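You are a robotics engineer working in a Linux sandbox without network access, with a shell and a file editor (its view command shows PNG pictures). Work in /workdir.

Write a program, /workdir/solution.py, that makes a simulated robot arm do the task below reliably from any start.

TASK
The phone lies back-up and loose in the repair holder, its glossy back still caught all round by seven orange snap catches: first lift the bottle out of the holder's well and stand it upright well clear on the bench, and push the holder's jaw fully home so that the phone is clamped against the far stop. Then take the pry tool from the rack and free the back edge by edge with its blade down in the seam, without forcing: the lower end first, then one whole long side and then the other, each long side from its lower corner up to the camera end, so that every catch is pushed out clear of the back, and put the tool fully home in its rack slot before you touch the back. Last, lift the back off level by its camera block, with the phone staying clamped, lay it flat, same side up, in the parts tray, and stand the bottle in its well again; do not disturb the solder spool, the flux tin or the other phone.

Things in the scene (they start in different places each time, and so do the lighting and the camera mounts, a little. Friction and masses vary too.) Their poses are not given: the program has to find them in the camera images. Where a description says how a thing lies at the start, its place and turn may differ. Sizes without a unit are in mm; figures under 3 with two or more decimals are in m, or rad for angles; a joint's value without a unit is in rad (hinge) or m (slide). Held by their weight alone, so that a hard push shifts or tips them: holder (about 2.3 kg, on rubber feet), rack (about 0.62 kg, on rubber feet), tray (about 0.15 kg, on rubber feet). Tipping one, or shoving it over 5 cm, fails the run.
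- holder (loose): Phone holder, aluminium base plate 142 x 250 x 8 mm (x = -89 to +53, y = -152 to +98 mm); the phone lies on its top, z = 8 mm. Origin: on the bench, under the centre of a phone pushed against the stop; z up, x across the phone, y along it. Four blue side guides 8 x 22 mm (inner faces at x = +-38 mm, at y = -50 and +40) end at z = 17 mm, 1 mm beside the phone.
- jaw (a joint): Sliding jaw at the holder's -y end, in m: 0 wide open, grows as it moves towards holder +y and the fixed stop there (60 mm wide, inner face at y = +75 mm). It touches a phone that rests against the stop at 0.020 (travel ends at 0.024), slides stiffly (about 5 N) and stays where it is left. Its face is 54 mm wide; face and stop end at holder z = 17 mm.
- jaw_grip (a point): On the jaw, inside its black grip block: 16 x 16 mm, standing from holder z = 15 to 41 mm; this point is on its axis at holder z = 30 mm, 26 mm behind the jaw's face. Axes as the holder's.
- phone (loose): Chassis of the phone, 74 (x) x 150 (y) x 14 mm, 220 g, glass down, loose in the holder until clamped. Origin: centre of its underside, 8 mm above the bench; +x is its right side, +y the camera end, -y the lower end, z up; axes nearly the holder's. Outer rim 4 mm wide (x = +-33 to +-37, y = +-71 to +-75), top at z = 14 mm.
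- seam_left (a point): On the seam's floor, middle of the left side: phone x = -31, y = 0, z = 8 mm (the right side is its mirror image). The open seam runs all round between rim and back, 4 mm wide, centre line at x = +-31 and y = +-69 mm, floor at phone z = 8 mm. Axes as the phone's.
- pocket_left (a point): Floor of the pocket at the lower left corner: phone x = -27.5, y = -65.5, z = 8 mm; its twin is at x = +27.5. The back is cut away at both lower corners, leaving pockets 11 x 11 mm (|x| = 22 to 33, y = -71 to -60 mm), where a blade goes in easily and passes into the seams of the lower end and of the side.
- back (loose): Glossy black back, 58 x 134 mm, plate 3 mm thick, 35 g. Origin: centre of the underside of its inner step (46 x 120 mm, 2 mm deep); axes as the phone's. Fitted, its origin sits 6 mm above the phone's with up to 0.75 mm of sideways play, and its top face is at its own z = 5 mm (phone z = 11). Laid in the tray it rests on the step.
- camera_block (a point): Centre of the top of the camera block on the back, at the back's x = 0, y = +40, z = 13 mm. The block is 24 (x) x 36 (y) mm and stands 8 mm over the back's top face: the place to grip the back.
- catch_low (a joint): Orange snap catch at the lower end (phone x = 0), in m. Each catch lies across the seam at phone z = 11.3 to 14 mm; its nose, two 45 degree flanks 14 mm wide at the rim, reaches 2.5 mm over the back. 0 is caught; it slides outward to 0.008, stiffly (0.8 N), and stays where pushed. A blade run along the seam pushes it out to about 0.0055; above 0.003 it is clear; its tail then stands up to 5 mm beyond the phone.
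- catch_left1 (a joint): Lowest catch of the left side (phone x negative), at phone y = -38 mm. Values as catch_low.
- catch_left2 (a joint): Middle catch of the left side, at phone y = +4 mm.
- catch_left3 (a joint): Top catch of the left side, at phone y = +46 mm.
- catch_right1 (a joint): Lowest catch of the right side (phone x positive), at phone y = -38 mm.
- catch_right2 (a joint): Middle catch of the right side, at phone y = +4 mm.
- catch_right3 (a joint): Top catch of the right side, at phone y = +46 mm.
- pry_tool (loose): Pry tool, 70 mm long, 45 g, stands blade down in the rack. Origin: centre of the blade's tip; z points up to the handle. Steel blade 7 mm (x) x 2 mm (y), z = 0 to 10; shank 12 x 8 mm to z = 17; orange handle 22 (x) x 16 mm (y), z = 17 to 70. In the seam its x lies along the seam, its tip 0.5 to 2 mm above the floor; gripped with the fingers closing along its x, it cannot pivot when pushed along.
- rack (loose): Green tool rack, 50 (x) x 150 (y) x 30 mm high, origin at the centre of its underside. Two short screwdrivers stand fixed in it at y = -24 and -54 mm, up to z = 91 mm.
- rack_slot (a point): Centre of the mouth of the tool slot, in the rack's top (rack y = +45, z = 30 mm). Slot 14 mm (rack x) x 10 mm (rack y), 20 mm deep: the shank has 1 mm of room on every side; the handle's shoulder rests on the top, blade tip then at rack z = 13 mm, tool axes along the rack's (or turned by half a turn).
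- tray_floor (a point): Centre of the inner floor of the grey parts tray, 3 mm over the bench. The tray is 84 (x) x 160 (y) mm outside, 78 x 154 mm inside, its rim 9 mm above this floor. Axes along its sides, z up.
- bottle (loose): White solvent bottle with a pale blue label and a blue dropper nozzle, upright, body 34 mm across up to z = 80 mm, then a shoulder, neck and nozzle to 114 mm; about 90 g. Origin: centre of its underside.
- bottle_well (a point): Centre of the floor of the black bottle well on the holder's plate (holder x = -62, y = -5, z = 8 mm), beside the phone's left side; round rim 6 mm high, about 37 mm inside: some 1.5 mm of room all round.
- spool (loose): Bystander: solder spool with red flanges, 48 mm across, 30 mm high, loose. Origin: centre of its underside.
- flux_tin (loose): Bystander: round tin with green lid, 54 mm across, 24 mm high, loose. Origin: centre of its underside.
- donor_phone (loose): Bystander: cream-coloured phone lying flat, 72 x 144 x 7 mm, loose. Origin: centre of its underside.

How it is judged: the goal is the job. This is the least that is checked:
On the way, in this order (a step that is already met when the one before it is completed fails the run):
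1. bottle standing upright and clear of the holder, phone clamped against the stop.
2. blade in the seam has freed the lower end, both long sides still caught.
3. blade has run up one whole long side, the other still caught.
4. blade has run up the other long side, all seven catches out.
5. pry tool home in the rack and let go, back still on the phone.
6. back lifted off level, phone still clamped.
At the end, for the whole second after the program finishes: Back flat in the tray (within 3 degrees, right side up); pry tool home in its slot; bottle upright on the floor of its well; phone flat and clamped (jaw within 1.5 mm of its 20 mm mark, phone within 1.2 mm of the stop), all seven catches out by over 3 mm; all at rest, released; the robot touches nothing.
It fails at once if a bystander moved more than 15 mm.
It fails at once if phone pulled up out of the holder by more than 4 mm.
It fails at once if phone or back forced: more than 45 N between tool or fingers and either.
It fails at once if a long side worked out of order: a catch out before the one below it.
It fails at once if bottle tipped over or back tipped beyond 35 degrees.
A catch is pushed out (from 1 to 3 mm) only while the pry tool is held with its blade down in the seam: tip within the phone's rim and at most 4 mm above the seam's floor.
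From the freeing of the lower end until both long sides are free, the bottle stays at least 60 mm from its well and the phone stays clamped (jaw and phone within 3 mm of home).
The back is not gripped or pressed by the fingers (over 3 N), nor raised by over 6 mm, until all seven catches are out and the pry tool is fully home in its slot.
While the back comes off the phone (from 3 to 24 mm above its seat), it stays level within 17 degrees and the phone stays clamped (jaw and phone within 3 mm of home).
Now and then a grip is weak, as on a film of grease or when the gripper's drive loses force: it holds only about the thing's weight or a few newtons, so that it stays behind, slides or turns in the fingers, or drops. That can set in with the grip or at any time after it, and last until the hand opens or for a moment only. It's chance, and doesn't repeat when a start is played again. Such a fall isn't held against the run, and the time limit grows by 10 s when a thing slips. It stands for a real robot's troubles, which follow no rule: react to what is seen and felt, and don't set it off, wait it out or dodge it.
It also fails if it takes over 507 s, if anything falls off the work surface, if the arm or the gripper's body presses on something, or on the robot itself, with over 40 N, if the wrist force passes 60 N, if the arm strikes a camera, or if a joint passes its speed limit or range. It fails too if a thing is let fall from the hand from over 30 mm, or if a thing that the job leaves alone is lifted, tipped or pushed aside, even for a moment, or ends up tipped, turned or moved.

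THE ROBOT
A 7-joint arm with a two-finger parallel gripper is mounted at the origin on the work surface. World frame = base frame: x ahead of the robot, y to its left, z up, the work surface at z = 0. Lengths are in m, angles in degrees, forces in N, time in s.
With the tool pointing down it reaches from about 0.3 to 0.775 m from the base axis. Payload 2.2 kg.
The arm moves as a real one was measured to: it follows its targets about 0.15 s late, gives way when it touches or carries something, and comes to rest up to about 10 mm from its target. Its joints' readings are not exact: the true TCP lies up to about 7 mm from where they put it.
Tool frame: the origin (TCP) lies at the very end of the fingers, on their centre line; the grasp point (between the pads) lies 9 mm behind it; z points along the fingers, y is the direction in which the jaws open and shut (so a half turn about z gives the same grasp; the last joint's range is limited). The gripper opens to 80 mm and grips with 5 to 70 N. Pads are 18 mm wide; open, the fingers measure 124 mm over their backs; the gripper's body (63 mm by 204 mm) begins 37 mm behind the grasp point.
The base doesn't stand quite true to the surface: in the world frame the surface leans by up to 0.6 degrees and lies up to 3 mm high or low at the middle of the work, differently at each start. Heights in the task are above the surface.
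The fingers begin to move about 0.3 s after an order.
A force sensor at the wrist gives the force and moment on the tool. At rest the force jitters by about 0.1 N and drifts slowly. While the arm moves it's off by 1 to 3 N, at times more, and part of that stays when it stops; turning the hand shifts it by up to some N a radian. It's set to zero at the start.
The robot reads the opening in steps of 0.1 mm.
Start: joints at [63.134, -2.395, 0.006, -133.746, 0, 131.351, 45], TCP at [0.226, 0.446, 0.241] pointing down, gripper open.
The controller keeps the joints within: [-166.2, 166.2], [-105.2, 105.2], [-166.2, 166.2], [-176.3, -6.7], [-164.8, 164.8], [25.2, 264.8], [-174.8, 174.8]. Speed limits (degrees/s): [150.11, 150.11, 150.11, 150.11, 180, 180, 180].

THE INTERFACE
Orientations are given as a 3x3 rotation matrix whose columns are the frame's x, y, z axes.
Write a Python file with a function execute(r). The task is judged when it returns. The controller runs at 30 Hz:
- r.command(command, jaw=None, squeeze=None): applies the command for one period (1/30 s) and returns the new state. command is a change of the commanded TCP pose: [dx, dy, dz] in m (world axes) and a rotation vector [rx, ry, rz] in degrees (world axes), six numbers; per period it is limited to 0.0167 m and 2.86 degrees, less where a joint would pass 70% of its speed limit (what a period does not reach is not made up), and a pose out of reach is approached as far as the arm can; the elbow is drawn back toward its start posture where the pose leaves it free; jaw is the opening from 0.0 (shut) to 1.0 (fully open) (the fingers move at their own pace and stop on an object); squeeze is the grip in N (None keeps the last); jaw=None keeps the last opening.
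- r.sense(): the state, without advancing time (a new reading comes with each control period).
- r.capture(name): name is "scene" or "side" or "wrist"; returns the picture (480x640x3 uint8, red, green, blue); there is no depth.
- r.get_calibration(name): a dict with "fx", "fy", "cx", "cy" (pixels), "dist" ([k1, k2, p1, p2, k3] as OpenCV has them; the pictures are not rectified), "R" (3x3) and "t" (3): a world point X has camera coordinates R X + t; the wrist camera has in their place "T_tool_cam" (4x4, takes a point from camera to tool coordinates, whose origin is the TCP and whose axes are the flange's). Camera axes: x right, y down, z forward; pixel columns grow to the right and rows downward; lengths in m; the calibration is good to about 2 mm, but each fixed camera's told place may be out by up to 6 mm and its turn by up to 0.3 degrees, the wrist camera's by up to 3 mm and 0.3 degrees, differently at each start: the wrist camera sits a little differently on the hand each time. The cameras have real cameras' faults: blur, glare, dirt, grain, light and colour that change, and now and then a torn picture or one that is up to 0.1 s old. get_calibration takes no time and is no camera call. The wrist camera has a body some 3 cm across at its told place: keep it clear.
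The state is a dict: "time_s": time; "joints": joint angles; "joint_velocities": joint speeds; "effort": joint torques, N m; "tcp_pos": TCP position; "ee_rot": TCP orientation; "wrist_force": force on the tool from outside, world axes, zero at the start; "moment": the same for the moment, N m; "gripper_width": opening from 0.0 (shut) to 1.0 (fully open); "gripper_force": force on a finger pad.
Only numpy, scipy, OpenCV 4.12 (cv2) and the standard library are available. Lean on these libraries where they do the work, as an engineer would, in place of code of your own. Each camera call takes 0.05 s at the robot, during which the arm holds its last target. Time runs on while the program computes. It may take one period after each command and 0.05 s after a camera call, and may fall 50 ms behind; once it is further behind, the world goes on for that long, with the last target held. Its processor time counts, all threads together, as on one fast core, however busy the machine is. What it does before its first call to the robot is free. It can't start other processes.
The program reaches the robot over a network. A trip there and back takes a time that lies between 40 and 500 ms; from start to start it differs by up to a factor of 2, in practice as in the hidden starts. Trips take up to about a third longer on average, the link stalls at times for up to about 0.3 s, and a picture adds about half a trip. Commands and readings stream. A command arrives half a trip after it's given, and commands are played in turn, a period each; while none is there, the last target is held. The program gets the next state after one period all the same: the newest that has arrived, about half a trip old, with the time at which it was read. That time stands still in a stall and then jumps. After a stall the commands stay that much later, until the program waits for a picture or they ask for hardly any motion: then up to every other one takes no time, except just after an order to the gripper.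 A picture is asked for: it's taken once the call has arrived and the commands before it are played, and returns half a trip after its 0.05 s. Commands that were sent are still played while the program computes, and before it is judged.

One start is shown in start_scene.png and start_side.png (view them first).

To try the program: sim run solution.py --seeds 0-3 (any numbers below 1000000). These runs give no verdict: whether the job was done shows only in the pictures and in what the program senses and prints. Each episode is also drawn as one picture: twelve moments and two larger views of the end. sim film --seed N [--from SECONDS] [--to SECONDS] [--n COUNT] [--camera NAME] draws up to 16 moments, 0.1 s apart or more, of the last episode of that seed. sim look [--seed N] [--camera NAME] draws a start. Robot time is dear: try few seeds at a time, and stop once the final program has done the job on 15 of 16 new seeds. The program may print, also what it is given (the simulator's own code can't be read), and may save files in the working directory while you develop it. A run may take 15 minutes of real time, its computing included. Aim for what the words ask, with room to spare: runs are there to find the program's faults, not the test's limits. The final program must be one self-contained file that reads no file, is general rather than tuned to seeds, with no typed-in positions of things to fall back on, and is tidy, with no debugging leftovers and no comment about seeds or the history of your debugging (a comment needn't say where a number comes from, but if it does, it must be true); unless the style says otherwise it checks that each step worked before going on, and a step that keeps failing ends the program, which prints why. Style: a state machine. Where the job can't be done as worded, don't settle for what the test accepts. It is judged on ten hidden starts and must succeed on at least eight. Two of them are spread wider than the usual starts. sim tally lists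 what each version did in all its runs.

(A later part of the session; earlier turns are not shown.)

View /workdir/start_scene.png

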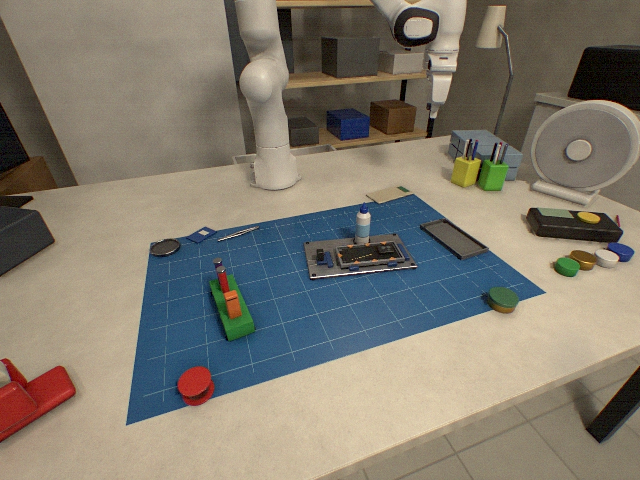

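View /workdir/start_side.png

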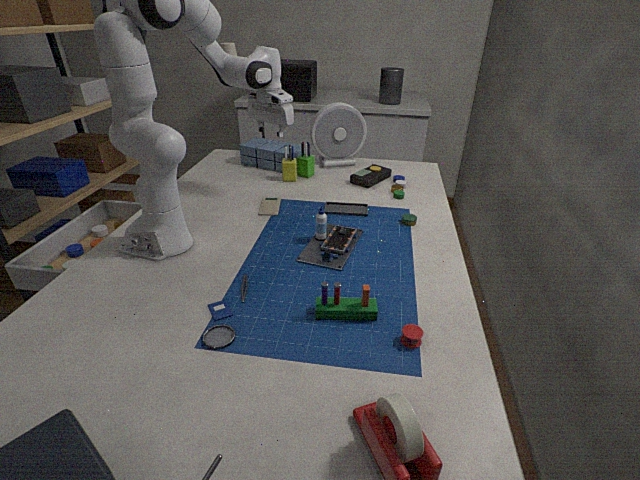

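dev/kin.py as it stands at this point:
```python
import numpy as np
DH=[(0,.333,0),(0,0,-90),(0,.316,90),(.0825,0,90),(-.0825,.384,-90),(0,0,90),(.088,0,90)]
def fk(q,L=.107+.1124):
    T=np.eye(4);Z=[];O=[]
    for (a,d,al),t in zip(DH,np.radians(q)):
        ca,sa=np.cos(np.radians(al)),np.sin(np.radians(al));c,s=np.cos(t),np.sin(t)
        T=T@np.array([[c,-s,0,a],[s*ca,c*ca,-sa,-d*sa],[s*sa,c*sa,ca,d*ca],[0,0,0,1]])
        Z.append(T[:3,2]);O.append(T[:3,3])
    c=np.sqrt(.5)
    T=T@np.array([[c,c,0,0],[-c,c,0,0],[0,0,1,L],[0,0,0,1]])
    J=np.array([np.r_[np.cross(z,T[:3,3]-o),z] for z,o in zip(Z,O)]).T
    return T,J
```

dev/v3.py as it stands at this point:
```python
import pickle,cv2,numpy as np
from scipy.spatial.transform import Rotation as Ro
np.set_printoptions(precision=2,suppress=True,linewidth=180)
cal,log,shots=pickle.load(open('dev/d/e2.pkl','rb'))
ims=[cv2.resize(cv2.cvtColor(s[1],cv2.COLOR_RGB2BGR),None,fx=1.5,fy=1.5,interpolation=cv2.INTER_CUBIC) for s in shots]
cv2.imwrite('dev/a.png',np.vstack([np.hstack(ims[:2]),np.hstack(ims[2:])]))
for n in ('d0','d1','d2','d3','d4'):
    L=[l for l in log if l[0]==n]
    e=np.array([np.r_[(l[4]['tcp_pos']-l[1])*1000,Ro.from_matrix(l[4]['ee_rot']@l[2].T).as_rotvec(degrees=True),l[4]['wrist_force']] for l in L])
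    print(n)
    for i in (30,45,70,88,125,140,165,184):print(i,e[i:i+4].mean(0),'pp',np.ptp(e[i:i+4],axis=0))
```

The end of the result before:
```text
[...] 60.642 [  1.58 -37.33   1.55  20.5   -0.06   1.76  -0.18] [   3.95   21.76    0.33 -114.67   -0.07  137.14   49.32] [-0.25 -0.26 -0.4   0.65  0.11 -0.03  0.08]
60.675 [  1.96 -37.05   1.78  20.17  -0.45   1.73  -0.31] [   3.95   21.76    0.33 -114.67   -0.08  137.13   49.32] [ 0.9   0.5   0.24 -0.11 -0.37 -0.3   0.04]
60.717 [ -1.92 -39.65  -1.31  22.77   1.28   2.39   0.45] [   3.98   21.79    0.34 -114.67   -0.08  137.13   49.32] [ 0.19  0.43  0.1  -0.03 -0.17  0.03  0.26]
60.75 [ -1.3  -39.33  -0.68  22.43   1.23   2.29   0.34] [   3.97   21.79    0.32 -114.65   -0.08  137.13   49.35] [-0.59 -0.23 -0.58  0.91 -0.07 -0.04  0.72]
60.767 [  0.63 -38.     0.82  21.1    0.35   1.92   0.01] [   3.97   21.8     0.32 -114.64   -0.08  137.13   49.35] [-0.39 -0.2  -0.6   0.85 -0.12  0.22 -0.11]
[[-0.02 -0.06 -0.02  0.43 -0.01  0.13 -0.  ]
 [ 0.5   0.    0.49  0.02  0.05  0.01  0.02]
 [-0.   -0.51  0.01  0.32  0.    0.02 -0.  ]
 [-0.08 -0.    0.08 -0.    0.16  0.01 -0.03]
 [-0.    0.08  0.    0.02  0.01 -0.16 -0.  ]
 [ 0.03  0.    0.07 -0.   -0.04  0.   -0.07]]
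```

```bash
cd /workdir && cat > dev/plot.py <<'E'
import cv2,numpy as np
COL=[(0,0,220),(0,150,0),(220,0,0),(0,160,200),(180,0,180),(160,160,0),(60,60,60)]
def plot(series,w=900,h=260,title='',dots=False,ylim=None):
    im=np.full((h,w,3),255,np.uint8)
    X=np.concatenate([s[0] for s in series]);Y=np.concatenate([s[1] for s in series])
    x0,x1=X.min(),X.max();y0,y1=ylim or (Y.min(),Y.max())
    fx=lambda x:45+(x-x0)/(x1-x0+1e-12)*(w-55);fy=lambda y:h-18-(y-y0)/(y1-y0+1e-12)*(h-30)
    def ticks(a,b,n):
        st=10**np.floor(np.log10((b-a)/n+1e-12));st*=[k for k in (1,2,5,10,20) if (b-a)/(st*k)<=n][0]
        return np.arange(np.ceil(a/st),np.floor(b/st)+1)*st
    for t in ticks(y0,y1,8):cv2.line(im,(45,int(fy(t))),(w,int(fy(t))),(215,)*3);cv2.putText(im,f'{t:g}',(2,int(fy(t))+4),0,.38,(0,0,0))
    for t in ticks(x0,x1,w//70):cv2.line(im,(int(fx(t)),0),(int(fx(t)),h-18),(215,)*3);cv2.putText(im,f'{t:g}',(int(fx(t))-8,h-4),0,.38,(0,0,0))
    for (x,y),c in zip(series,COL):
        p=np.c_[fx(np.array(x)),fy(np.array(y))].clip(-1e4,1e4).astype(np.int32)
        if dots:
            for q in p:cv2.circle(im,tuple(map(int,q)),1,c,-1)
        else:cv2.polylines(im,[p],False,c,1,cv2.LINE_AA)
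    cv2.putText(im,title,(55,14),0,.5,(0,0,0));return im
E
cat > dev/v5.py <<'E'
import pickle,cv2,numpy as np
from kin import *
from plot import plot
np.set_printoptions(precision=2,suppress=True,linewidth=200)
cal,log,shots=pickle.load(open('dev/d/e2.pkl','rb'))
L=[l for l in log if l[0] in('F','d0')]
q=np.array([l[4]['joints'] for l in L]);v=np.array([l[4]['joint_velocities'] for l in L]);e=np.array([l[4]['effort'] for l in L]);t=np.array([l[4]['time_s'] for l in L])
a=np.gradient(v,axis=0)*30
ims=[]
for j in range(7):
    m=abs(v[:,j])>.7
    A=np.c_[np.ones(len(q)),q-q.mean(0),a,np.sign(v[:,j]),v[:,j]]
    c=np.linalg.lstsq(A[m],e[m,j],rcond=1e-4)[0];print(j,c[-2:],c[8:15]*57.3,np.std(A[m]@c-e[m,j]))
    res=e[:,j]-A[:,:-2]@c[:-2]
    ims.append(np.hstack([plot([(v[:,j],res)],500,200,f'j{j+1} vs v',True),plot([(t,res),(t,v[:,j]/5)],1000,200)]))
cv2.imwrite('dev/a.png',np.vstack(ims))
E
python3 dev/v5.py
```

View /workdir/dev/a.png

```text
0 [1.02 0.01] [ 1.73  0.23  1.36 -0.57  0.1  -0.28  0.15] 0.06023974945533453
1 [1.66 0.01] [-0.16  2.5   0.43 -0.94 -0.06 -0.25  0.17] 0.09425813251044862
2 [0.87 0.01] [ 1.22 -0.07  1.34 -0.29  0.31  0.07  0.18] 0.04526745596505559
3 [0.72 0.  ] [-0.14 -1.07 -0.13  1.12  0.06  0.17  0.1 ] 0.04684628710009184
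4 [0.97 0.  ] [0.13 0.06 0.09 0.09 0.12 0.05 0.01] 0.010834004525048064
5 [0.86 0.  ] [ 0.07 -0.16  0.08  0.15  0.03  0.09 -0.02] 0.01162767240805746
6 [0.37 0.  ] [-0.02  0.02 -0.01 -0.02  0.01 -0.01  0.05] 0.008882809245702242
```

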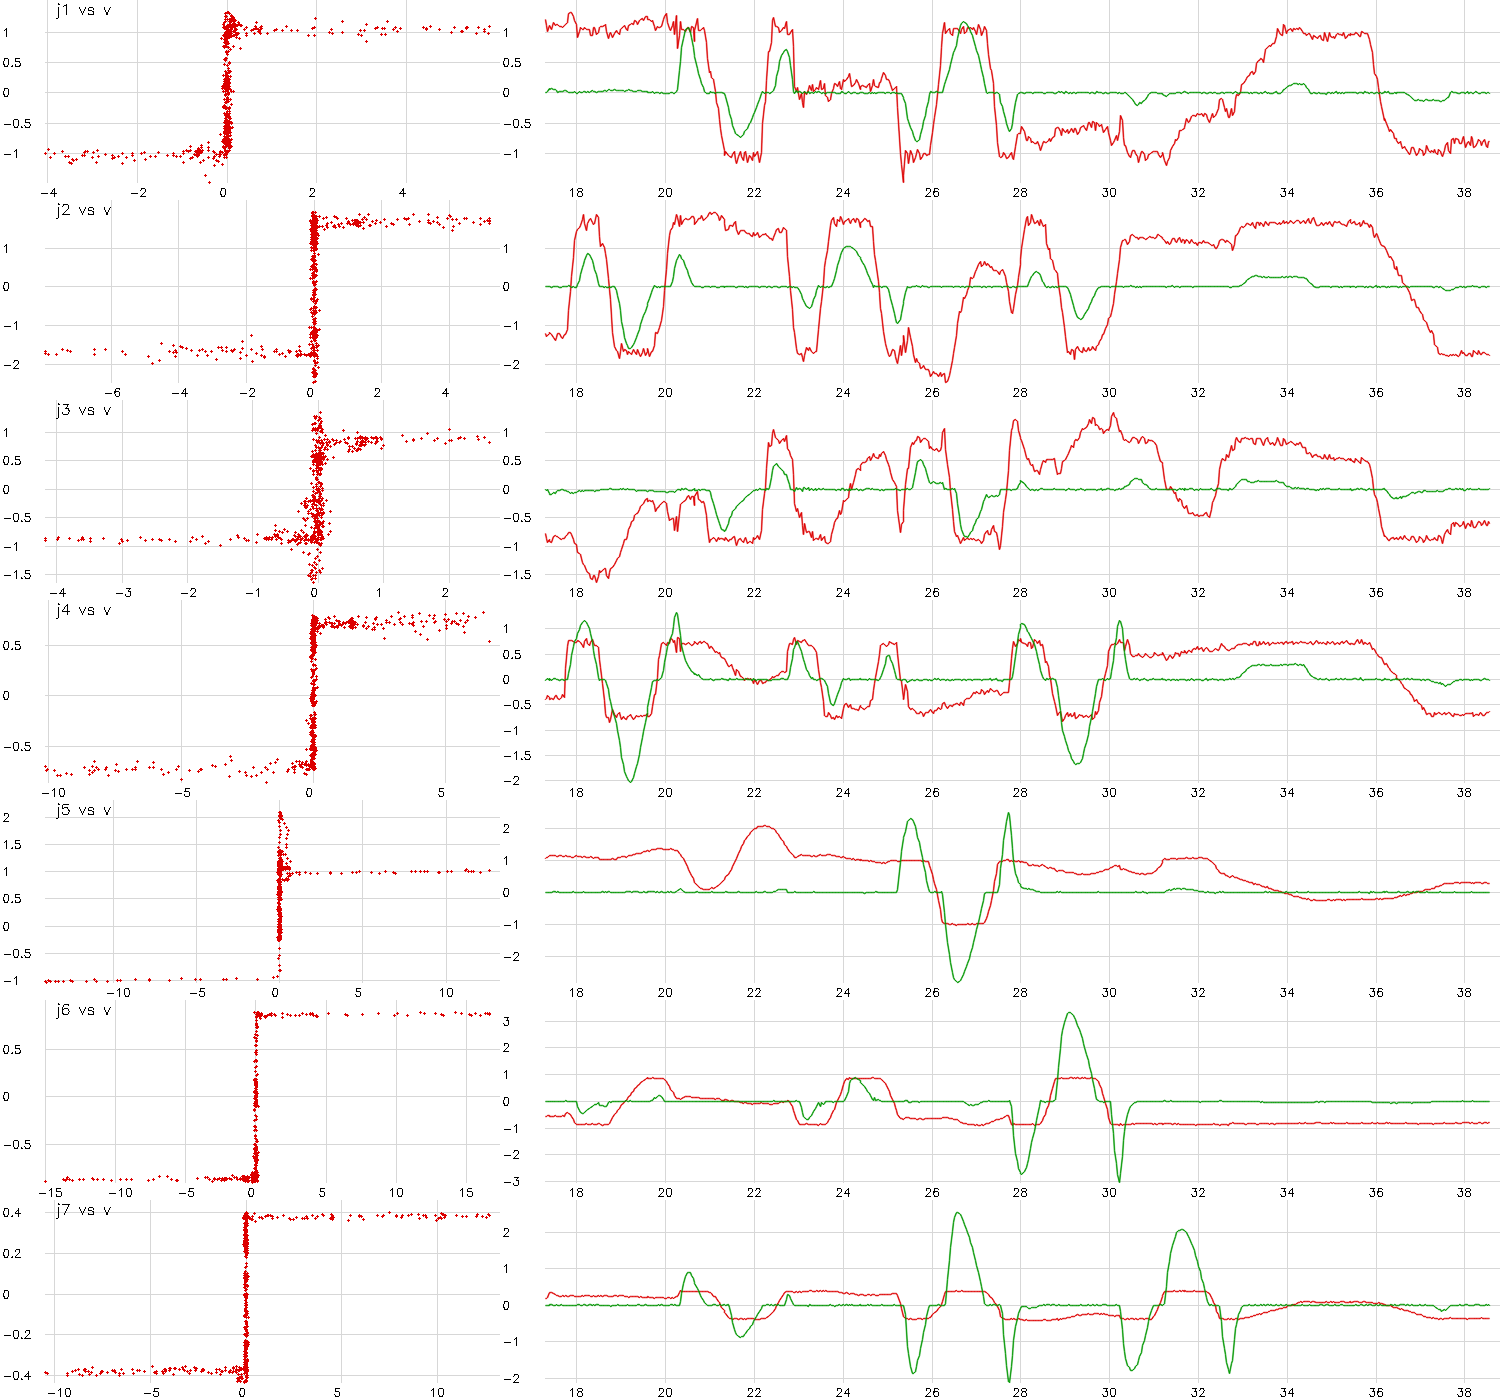

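```bash
cd /workdir && cat > dev/lsim.py <<'E'
import numpy as np
from scipy.spatial.transform import Rotation as Ro
from kin import DH,fk
MS=[4.97,.647,3.229,3.588,1.226,1.667,.736+.76];CM=[(.004,.002,-.05),(-.003,-.029,.003),(.028,.039,-.067),(-.053,.104,.027),(-.012,.041,-.038),(.06,-.014,-.01),(.005,-.002,.105)]
IN=[.01,.02,.03,.025,.025,.004,.008]
def mass(q):
    T=np.eye(4);Z=[];O=[];M=np.eye(7)*.1;M[6,6]=.05
    for i,((a,d,al),t) in enumerate(zip(DH,np.radians(q))):
        ca,sa=np.cos(np.radians(al)),np.sin(np.radians(al));c,s=np.cos(t),np.sin(t)
        T=T@np.array([[c,-s,0,a],[s*ca,c*ca,-sa,-d*sa],[s*sa,c*sa,ca,d*ca],[0,0,0,1]])
        Z.append(T[:3,2]);O.append(T[:3,3]);p=T[:3,:3]@CM[i]+T[:3,3]
        Jv=np.zeros((3,7));Jw=np.zeros((3,7));Jv[:,:i+1]=np.cross(Z,p-np.array(O)).T;Jw[:,:i+1]=np.array(Z).T
        M+=MS[i]*Jv.T@Jv+IN[i]*Jw.T@Jw
    return M
class R:
    def __init__(s,q,fs=1,delay=12):
        s.q=np.radians(q);s.qd=s.q.copy();s.v=np.zeros(7);s.f=np.array([1.02,1.66,.87,.72,.97,.86,.37])*fs
        s.T=fk(q)[0];s.t=0;s.h=[s.st()]*delay;s.true=[];s.fr=np.zeros(7)
    def st(s):
        T=fk(np.degrees(s.q))[0]
        return dict(time_s=s.t,joints=np.degrees(s.q),tcp_pos=T[:3,3],ee_rot=T[:3,:3],wrist_force=np.zeros(3),moment=np.zeros(3),gripper_width=1,gripper_force=0)
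    def sense(s):return s.h[0]
    def command(s,c,jaw=None,squeeze=None):
        c=np.array(c);assert np.linalg.norm(c[:3])<.0167 and np.linalg.norm(c[3:])<2.86,c
        s.T[:3,3]+=c[:3];s.T[:3,:3]=Ro.from_rotvec(c[3:],degrees=True).as_matrix()@s.T[:3,:3]
        for k in range(2):
            T,J=fk(np.degrees(s.qd));s.qd+=np.linalg.pinv(J)@np.r_[s.T[:3,3]-T[:3,3],Ro.from_matrix(s.T[:3,:3]@T[:3,:3].T).as_rotvec()]
        T,J=fk(np.degrees(s.q));M=mass(np.degrees(s.q))
        K=np.diag([40,30,50,25,35,25,10.])+J.T@np.diag([750,750,750,15,15,15.])@J
        D=np.diag([4,6,5,5,3,2,1.])+J.T@np.diag([37,37,37,2,2,2.])@J
        dt=1/240;W=np.linalg.inv(M+dt*D)
        for k in range(8):
            v=W@(M@s.v+dt*K@(s.qd-s.q))+dt*W@s.fr
            for it in range(6):
                for i in range(7):
                    n=np.clip(s.fr[i]-v[i]/(dt*W[i,i]),-s.f[i],s.f[i]);v+=dt*W[:,i]*(n-s.fr[i]);s.fr[i]=n
            s.v=v;s.q=s.q+dt*v
        s.t+=1/30;s.h.append(s.st());s.true.append(s.h[-1]);s.h.pop(0);return s.h[0]
E
cat > dev/c1.py <<'E'
import numpy as np,itertools,cv2
from lsim import *
from plot import plot
f0=np.array([1.02,1.66,.87,.72,.97,.86,.37])
def run(A,ff,fs,signs,sp=.015,h=1,v0=.012):
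    r=R([3.8,21.6,.4,-114.9,-.3,137.2,49],fs)
    s=r.sense();p=s['tcp_pos'].copy();Rr=s['ee_rot'].copy();C=[p.copy(),Rr.copy()];refs=[]
    segs=[((0,0,-1),.02),((0,0,0),0),((1,.3,0),.05),((0,0,0),0),((-.3,1,0),.06),((0,0,0),0),((0,0,1),.0012),((0,0,0),0)]
    k=0
    for d,L in segs:
        d=np.array(d,float);n=max(int(L/sp*30),8) if L else 45
        for i in range(n):
            v=d/np.linalg.norm(d)*L/n*30 if L else np.zeros(3)
            p=p+v/30;k+=1
            T,J=fk(s['joints']);K=np.diag([40,30,50,25,35,25,10.])+J.T@np.diag([750,750,750,15,15,15.])@J
            D=np.diag([4,6,5,5,3,2,1.])+J.T@np.diag([37,37,37,2,2,2.])@J
            qd=np.linalg.pinv(J)@np.r_[v,0,0,0];u=np.tanh(qd/v0)
            tau=f0*(ff*u+A*np.array(signs)*(1 if (k//h)%2 else -1)*min(1,k/3))+D@qd
            off=J@np.linalg.solve(K,tau)
            pc=p+off[:3];Rc=Ro.from_rotvec(off[3:]).as_matrix()@Rr
            c=np.r_[pc-C[0],Ro.from_matrix(Rc@C[1].T).as_rotvec(degrees=True)]
            c*=min(1,.016/np.linalg.norm(c[:3]+1e-12),2.8/np.linalg.norm(c[3:]+1e-12))
            s=r.command(c);C=[C[0]+c[:3],Ro.from_rotvec(c[3:],degrees=True).as_matrix()@C[1]];refs.append(p+.05*Rr[:,2])
    e=(np.array([x['tcp_pos']+.05*x['ee_rot'][:,2] for x in r.true])-refs)*1000
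    t=np.arange(len(e))/30
    return plot([(t,e[:,i]) for i in range(3)],600,220,f'A{A} ff{ff} fs{fs} {signs} v0 {v0}',ylim=(-4,4))
if __name__=='__main__':
    T,J=fk([3.8,21.6,.4,-114.9,-.3,137.2,49]);K=np.diag([40,30,50,25,35,25,10.])+J.T@np.diag([750,750,750,15,15,15.])@J
    M=mass([3.8,21.6,.4,-114.9,-.3,137.2,49]);print(np.diag(M))
    for a,b,c,d,e in itertools.product((1,-1),repeat=5):
        sg=np.array([1,a,1,b,c,d,e]);o=J@np.linalg.solve(K,f0*sg);ac=J@np.linalg.solve(M,f0*sg)
        if a==1:print(sg,round(np.linalg.norm(o[:3])*1e3,1),round(np.degrees(np.linalg.norm(o[3:])),2),ac[:3].round(2),(K@np.linalg.pinv(J)@o/f0).round(2))
    S1=(1,1,1,1,1,1,1);S2=(1,1,1,-1,1,1,1);S3=(1,1,1,-1,1,-1,1)
    rows=[[run(0,1,fs,S1,v0=.002) for fs in(.8,1,1.2)],[run(1,.6,fs,S1) for fs in(.8,1,1.2)],[run(1,.6,fs,S2) for fs in(.8,1,1.2)],[run(1,.6,fs,S3) for fs in(.8,1,1.2)],[run(1.3,.8,fs,S2,v0=.025) for fs in(.8,1,1.2)]]
    cv2.imwrite('dev/a.png',np.vstack([np.hstack(x) for x in rows]))
E
python3 dev/c1.py
```

View /workdir/dev/a.png

```text
[2.02679197 2.36050559 1.56446864 1.12715327 0.14141458 0.14770179
 0.05804338]
[1 1 1 1 1 1 1] 6.8 1.23 [1.57 1.22 0.02] [0.83 1.   1.25 1.   0.91 1.   1.04]
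[ 1  1  1  1  1  1 -1] 6.6 1.02 [1.56 1.21 0.02] [ 0.57  1.    1.65  1.    0.78  1.   -0.89]
[ 1  1  1  1  1 -1  1] 4.6 1.76 [-0.57  1.02 -0.38] [ 0.84  1.    1.25  1.    0.91 -1.    1.04]
[ 1  1  1  1  1 -1 -1] 4.2 1.62 [-0.59  1.02 -0.39] [ 0.57  1.    1.65  1.    0.78 -1.   -0.89]
[ 1  1  1  1 -1  1  1] 6.7 1.09 [ 1.76 -0.21  0.13] [ 1.38  1.    0.43  1.   -0.8   1.    0.9 ]
[ 1  1  1  1 -1  1 -1] 6.5 1.5 [ 1.75 -0.22  0.12] [ 1.11  1.    0.83  1.   -0.94  1.   -1.03]
[ 1  1  1  1 -1 -1  1] 4.3 1.67 [-0.38 -0.4  -0.28] [ 1.38  1.    0.42  1.   -0.8  -1.    0.9 ]
[ 1  1  1  1 -1 -1 -1] 4.1 1.96 [-0.4  -0.41 -0.29] [ 1.12  1.    0.82  1.   -0.94 -1.   -1.03]
[ 1  1  1 -1  1  1  1] 5.1 1.41 [ 1.    1.19 -0.24] [ 0.83  1.    1.25 -1.    0.91  1.    1.04]
[ 1  1  1 -1  1  1 -1] 4.8 1.23 [ 0.99  1.18 -0.25] [ 0.57  1.    1.65 -1.    0.78  1.   -0.89]
[ 1  1  1 -1  1 -1  1] 3.5 1.46 [-1.15  1.   -0.64] [ 0.83  1.    1.25 -1.    0.91 -1.    1.04]
[ 1  1  1 -1  1 -1 -1] 3.0 1.29 [-1.16  0.99 -0.65] [ 0.57  1.    1.65 -1.    0.78 -1.   -0.89]
[ 1  1  1 -1 -1  1  1] 4.9 1.3 [ 1.19 -0.23 -0.14] [ 1.38  1.    0.43 -1.   -0.81  1.    0.9 ]
[ 1  1  1 -1 -1  1 -1] 4.7 1.66 [ 1.17 -0.24 -0.15] [ 1.11  1.    0.83 -1.   -0.94  1.   -1.03]
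[ 1  1  1 -1 -1 -1  1] 3.1 1.36 [-0.96 -0.42 -0.54] [ 1.38  1.    0.42 -1.   -0.8  -1.    0.9 ]
[ 1  1  1 -1 -1 -1 -1] 2.7 1.7 [-0.97 -0.43 -0.55] [ 1.12  1.    0.82 -1.   -0.94 -1.   -1.03]
```

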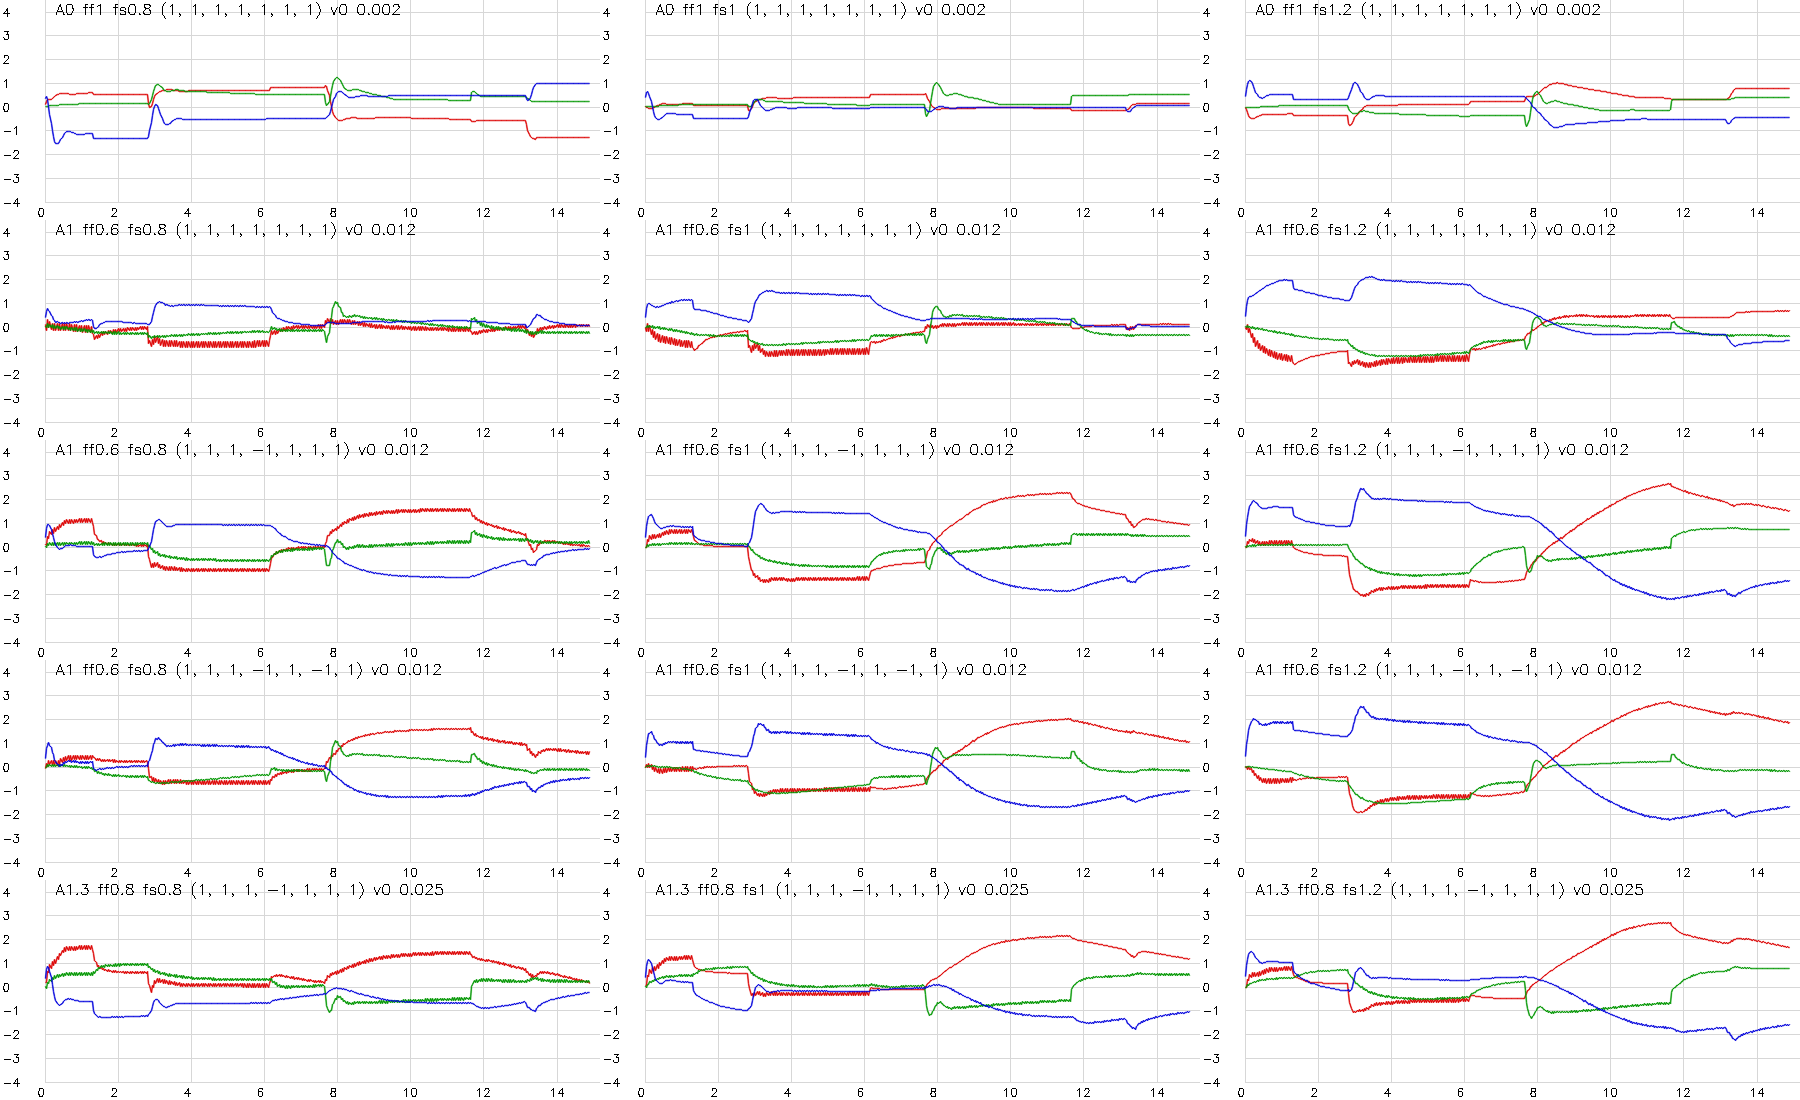

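```bash
cd /workdir && cat > dev/v6.py <<'E'
import pickle,cv2,numpy as np
from kin import *
from plot import plot
from scipy.spatial.transform import Rotation as Ro
np.set_printoptions(precision=2,suppress=True,linewidth=200)
q0=np.array([63.134,-2.395,0.006,-133.746,0,131.351,45])
cal,log,shots=pickle.load(open('dev/d/e1_989982.pkl','rb'))
A=[l[1] for l in log]
cal,log,shots=pickle.load(open('dev/d/e2.pkl','rb'))
B=[l[4] for l in log]
rows=[]
for mask,g in (([0,0,1,0,0,0,0],.02),([0,1,1,1,1,1,0],.02),([0,0,1,0,1,0,0],.02),([0,0,1,0,0,0,0],.03),([0,0,1,0,0,0,0],.01)):
  row=[]
  for S in (A,B[:1300]):
    q=q0.copy();out=[]
    for s in S:
        for k in range(2):
            T,J=fk(q,.2192);P=np.linalg.pinv(J)
            q=q+np.degrees(P@np.r_[s['tcp_pos']-T[:3,3],Ro.from_matrix(s['ee_rot']@T[:3,:3].T).as_rotvec()])
        q=q+(np.eye(7)-P@J)@(g*np.array(mask)*(q0-q))
        out.append((q[2],s['joints'][2]))
    out=np.array(out);t=np.arange(len(out))
    row.append(plot([(t,out[:,0]),(t,out[:,1]),(t,out[:,0]-out[:,1])],800,260,f'{mask} {g}'))
  rows.append(np.hstack(row))
cv2.imwrite('dev/a.png',np.vstack(rows))
E
python3 dev/v6.py
```

View /workdir/dev/a.png

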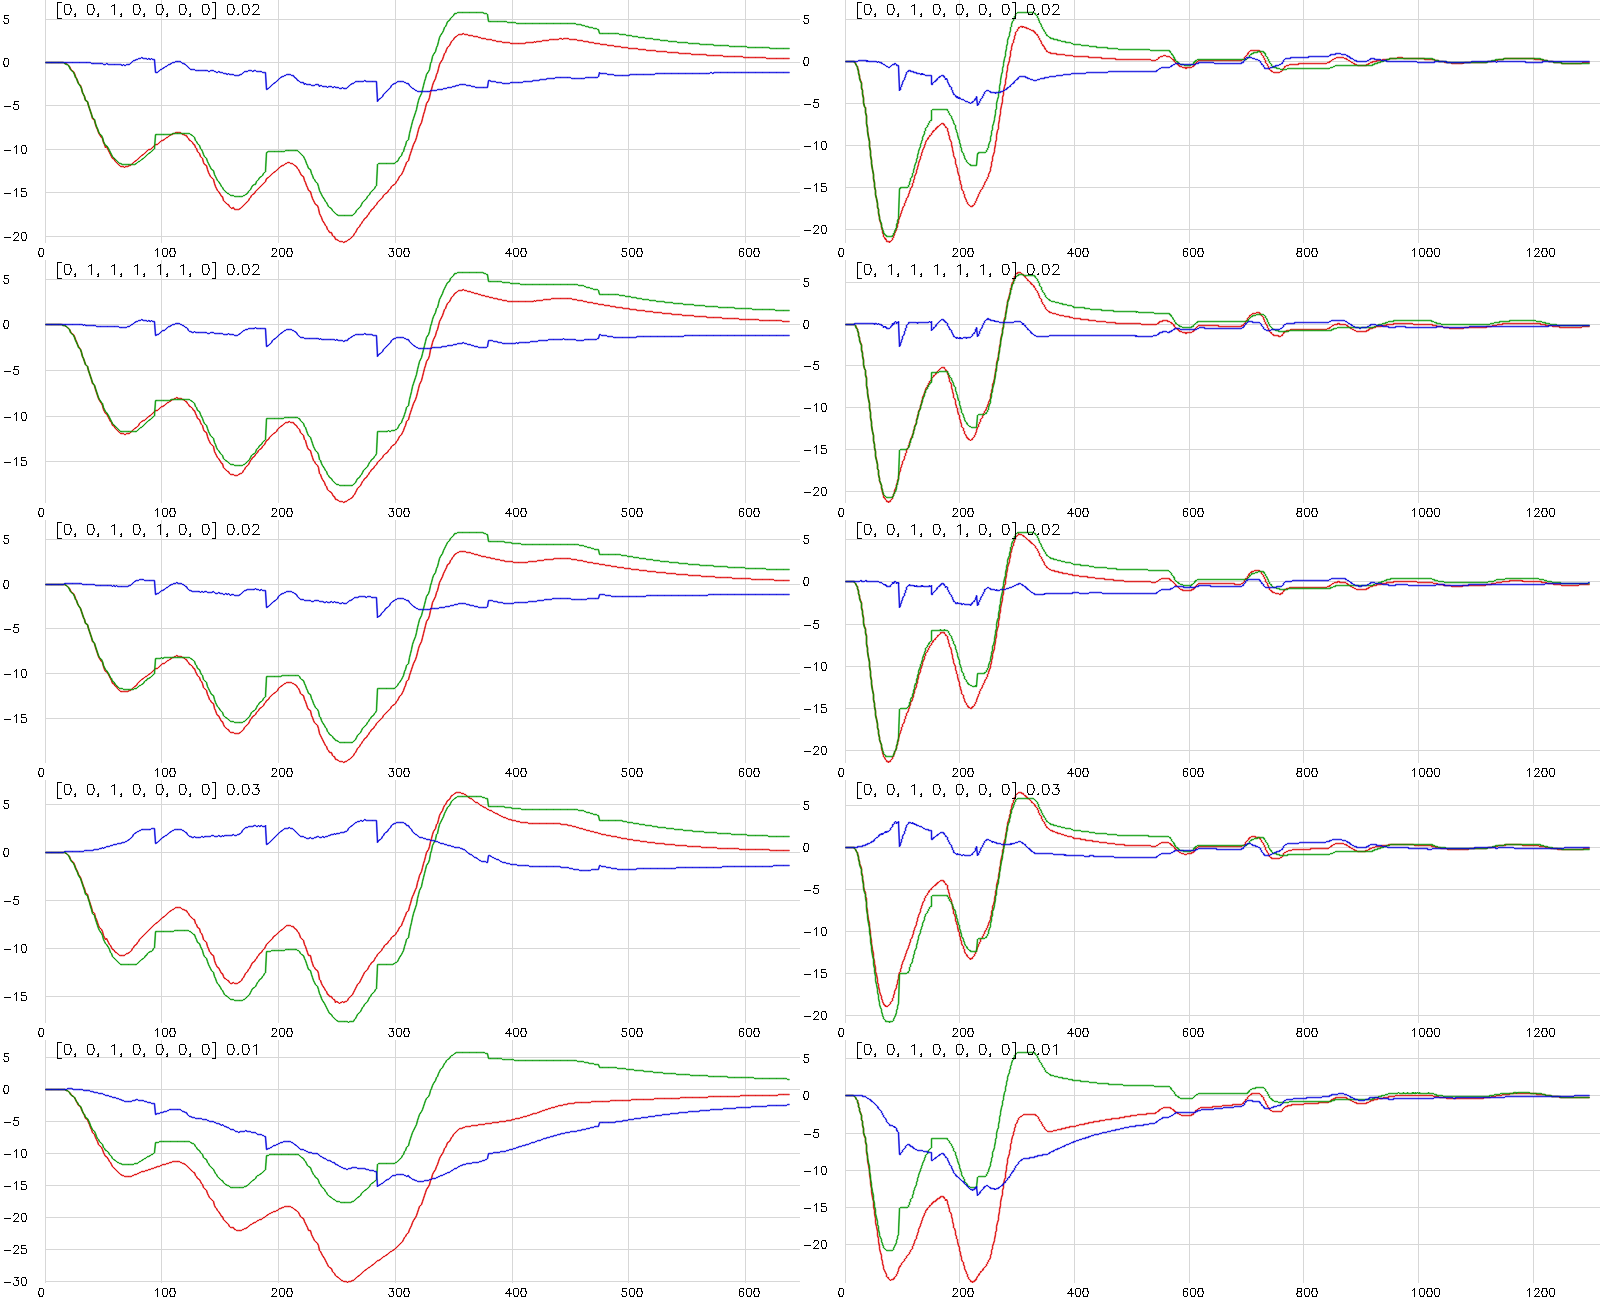

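```bash
cd /workdir && cat > dev/p1_arm.py <<'E'
"""Open a phone: clear and clamp it, release its seven catches, lift the back into the tray.

Layers: Arm (motion with joint friction compensation), vision (models fitted to the wrist
camera's pictures) and Job (the state machine). Lengths are in m unless marked MM.
"""
from collections import deque

import cv2
import numpy as np
from scipy.optimize import least_squares
from scipy.spatial.transform import Rotation

MM = 1e-3
DT = 1 / 30
UP = np.array([0.0, 0.0, 1.0])


class StepFailed(Exception):
    """A step did not do what it should; the state machine decides what follows."""


# ------------------------------------------------------------------ geometry

def rot(vector):
    return cv2.Rodrigues(np.asarray(vector, float))[0]


def rotvec(matrix):
    return Rotation.from_matrix(matrix).as_rotvec()


def wrap(angle, period=2 * np.pi):
    return (angle + period / 2) % period - period / 2


def hand_down(yaw):
    """Hand pointing down with its x axis (the camera's side) at the given heading."""
    return rot(UP * yaw) @ np.diag([1.0, -1.0, -1.0])


class Pose:
    """A frame: position p and rotation matrix R."""

    def __init__(self, p, R):
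        self.p, self.R = np.array(p, float), np.array(R, float)

    @classmethod
    def flat(cls, x, y, z, yaw):
        return cls([x, y, z], rot(UP * yaw))

    @property
    def yaw(self):
        return np.arctan2(self.R[1, 0], self.R[0, 0])

    def at(self, *point_mm):
        return self.p + self.R @ np.array(point_mm) * MM

    def apply(self, points):
        return np.asarray(points) @ self.R.T + self.p

    def local(self, points):
        return (np.asarray(points) - self.p) @ self.R

    def __matmul__(self, other):
        return Pose(self.apply(other.p), self.R @ other.R)

    def inverse(self):
        return Pose(-self.p @ self.R, self.R.T)

    def moved(self, twist):
        return Pose(self.p + twist[:3], rot(twist[3:]) @ self.R)

    def minus(self, other):
        return np.r_[self.p - other.p, rotvec(self.R @ other.R.T)]


# ------------------------------------------------------------------ motion

LINKS = [(0, 0.333, 0), (0, 0, -90), (0, 0.316, 90), (0.0825, 0, 90),
         (-0.0825, 0.384, -90), (0, 0, 90), (0.088, 0, 90)]    # modified DH: a, d, alpha
JOINT_STIFFNESS = np.diag([40.0, 30, 50, 25, 35, 25, 10])
JOINT_DAMPING = np.diag([4.0, 6, 5, 5, 3, 2, 1])
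TCP_STIFFNESS = np.diag([750.0, 750, 750, 15, 15, 15])
TCP_DAMPING = np.diag([37.0, 37, 37, 2, 2, 2])
JOINT_FRICTION = np.array([1.02, 1.66, 0.87, 0.72, 0.97, 0.86, 0.37])    # N m
ELBOW_PULL = 0.6 * np.array([0, 1, 1, 1, 1, 1, 0])                       # 1/s
SLIDING_SPEED = 0.001                                                    # rad/s
LEVER = np.array([1, 1, 1, 0.1, 0.1, 0.1])    # weighs turns against shifts


def jacobian(joints, tcp):
    T, axes, origins = np.eye(4), [], []
    for (a, d, alpha), q in zip(LINKS, joints):
        ca, sa, c, s = np.cos(np.radians(alpha)), np.sin(np.radians(alpha)), np.cos(q), np.sin(q)
        T = T @ np.array([[c, -s, 0, a], [s * ca, c * ca, -sa, -d * sa],
                          [s * sa, c * sa, ca, d * ca], [0, 0, 0, 1]])
        axes.append(T[:3, 2])
        origins.append(T[:3, 3])
    return np.vstack([np.cross(axes, tcp - np.array(origins)).T, np.transpose(axes)])


class Arm:
    """Drives the TCP to `goal`.

    The arm is a soft spring with dry friction in its joints. Each command therefore leads a
    smooth path by the stretch that makes every joint slide the right way, plus a trim that is
    learnt from the late readings.
    """

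    def __init__(self, robot):
        self.robot = robot
        self.state = robot.sense()
        self.rest_joints = np.radians(self.state["joints"])
        self.goal = self.path = self.sent = self.pose
        self.trim = np.zeros(6)
        self.trim_axes = np.eye(6)
        self.friction = JOINT_FRICTION.copy()
        self.elbow_lag = np.zeros(7)
        self.past = deque([self.path], maxlen=24)
        self.recent = deque([self.state], maxlen=8)

    @property
    def pose(self):
        return Pose(self.state["tcp_pos"], self.state["ee_rot"])

    def _lead(self, twist):
        """Offset of the target that pulls the arm along at this velocity."""
        joints = np.radians(self.state["joints"])
        J = jacobian(joints, self.state["tcp_pos"])
        stiffness = JOINT_STIFFNESS + J.T @ TCP_STIFFNESS @ J
        damping = JOINT_DAMPING + J.T @ TCP_DAMPING @ J
        U, S, Vt = np.linalg.svd(J)
        free = Vt[6]
        speeds = Vt[:6].T @ (U.T @ twist / S)
        # The elbow cannot be commanded: it swings at the rate its own lag can sustain.
        lag = free @ self.elbow_lag
        used = np.abs(free) > 0.02
        rates = np.sort(np.r_[(SLIDING_SPEED - speeds[used]) / free[used],
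                              (-SLIDING_SPEED - speeds[used]) / free[used], -50, 50])
        options = speeds + np.outer(rates, free)
        torques = self.friction * np.clip(options / SLIDING_SPEED, -1, 1) + options @ damping
        stretches = np.linalg.solve(stiffness, torques.T)
        lags = np.maximum.accumulate(free @ stretches)
        pull = free @ (ELBOW_PULL * (self.rest_joints - joints - free * lag))
        self.elbow_lag = free * (lag + (pull - np.interp(lag, lags, rates)) * DT)
        return J @ [np.interp(lag, lags, row) for row in stretches]

    def _learn(self):
        """Compare the reading with the nearest point of the recent path, whatever the delay."""
        pose = self.pose
        gaps = [np.sum((pose.p - old.p) ** 2) + 0.005 * np.sum((pose.R - old.R) ** 2)
                for old in self.past]
        error = self.past[int(np.argmin(gaps))].minus(pose)
        travel = self.past[-1].minus(self.past[0]) * LEVER
        distance = np.linalg.norm(travel)
        if distance > 40 * MM:
            return
        if distance > 1 * MM:
            error -= travel / LEVER * (error * LEVER @ travel) / distance ** 2
        step = self.trim_axes @ np.clip(error, -3 * MM / LEVER, 3 * MM / LEVER) * 1.0 * DT
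        self.trim = np.clip(self.trim + step, -5 * MM / LEVER, 5 * MM / LEVER)
        self.path = self.path.moved(-step)

    def tick(self, **gripper):
        twist = self.goal.minus(self.path) / 0.1
        self.path = self.path.moved(twist * DT)
        self.past.append(self.path)
        change = self.path.moved(self._lead(twist) + self.trim).minus(self.sent)
        change /= max(1, np.linalg.norm(change[:3]) / 0.015, np.linalg.norm(change[3:]) / 0.045)
        self.sent = self.sent.moved(change)
        last_time = self.state["time_s"]
        self.state = self.robot.command(np.r_[change[:3], np.degrees(change[3:])], **gripper)
        if self.state["time_s"] > last_time:
            self.recent.append(self.state)
            self._learn()

    def wait(self, seconds):
        for _ in range(round(seconds / DT)):
            self.tick()

    def move(self, target, speed=0.2, stop=None):
        """Straight move; returns True if `stop` cut it short."""
        start, span = self.goal, target.minus(self.goal)
        cruise = max(np.linalg.norm(span[:3]) / speed, np.linalg.norm(span[3:]) / 1.0, DT)
        ramp = min(0.1 + 2.5 * np.linalg.norm(span[:3]) / cruise + 0.5 * np.linalg.norm(span[3:]) / cruise, 0.6)
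        cruise = max(cruise, ramp)
        shares = np.convolve(np.ones(round(cruise / DT)), np.hanning(round(ramp / DT) + 2)[1:-1])
        for share in np.cumsum(shares) / shares.sum():
            self.goal = start.moved(span * share)
            self.tick()
            if stop and stop():
                return True
        return False
E
python3 - <<'E'
import re
s=open('/workdir/dev/lsim.py').read()
s=s.replace("        T,J=fk(np.degrees(s.q));M=","        s.qd+=(np.eye(7)-np.linalg.pinv(J)@J)@(.02*np.array([0,1,1,1,1,1,0])*(s.q0-s.qd))\n        T,J=fk(np.degrees(s.q));M=").replace("s.qd=s.q.copy();","s.qd=s.q.copy();s.q0=s.q.copy();s.load=0;").replace("dt*K@(s.qd-s.q))","dt*K@(s.qd-s.q)-dt*J[2]*s.load)")
open('/workdir/dev/lsim.py','w').write(s)
E
cat > dev/c2.py <<'E'
import numpy as np,cv2,time
from lsim import R
from plot import plot
from p1_arm import *
from multiprocessing import Pool
def run(a):
    fs,delay,load=a
    r=R([63.134,-2.395,0.006,-133.746,0,131.351,45],fs,delay);r.load=load
    a=Arm(r);G=[];tk=a.tick
    def tick(**k):tk(**k);G.append(a.path)
    a.tick=tick
    a.move(Pose([.58,-.05,.12],hand_down(.3)));a.wait(2)
    for d,sp,w in (((0,0,-.05),.03,1.5),((0,0,.0012),.01,1.5),((.003,0,0),.01,1.5),((-.04,.125,0),.02,1),((0,0,.03),.05,0),((-.1,.25,0),.2,2.5),((0,0,-.04),.02,2)):
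        a.move(Pose(a.goal.p+d,a.goal.R),sp);a.wait(w)
    e=(np.array([x['tcp_pos']+.035*x['ee_rot'][:,2] for x in r.true])-[g.at(0,0,35) for g in G])*1000
    t=np.arange(len(e))/30
    return plot([(t,e[:,i]) for i in range(3)],900,260,f'{np.round(fs,2)} {delay} {load}',ylim=(-3,3))
rg=np.random.default_rng(0)
I=Pool(4).map(run,[(1,4,0),(1,16,0),(.85,12,0),(1.15,12,0),(1,12,.9),(rg.uniform(.8,1.2,7),12,.4),(rg.uniform(.8,1.2,7),16,.4),(1.4,12,0)])
cv2.imwrite('dev/a.png',np.vstack([np.hstack(I[i:i+2]) for i in range(0,8,2)]))
E
OMP_NUM_THREADS=1 python3 dev/c2.py
```

View /workdir/dev/a.png

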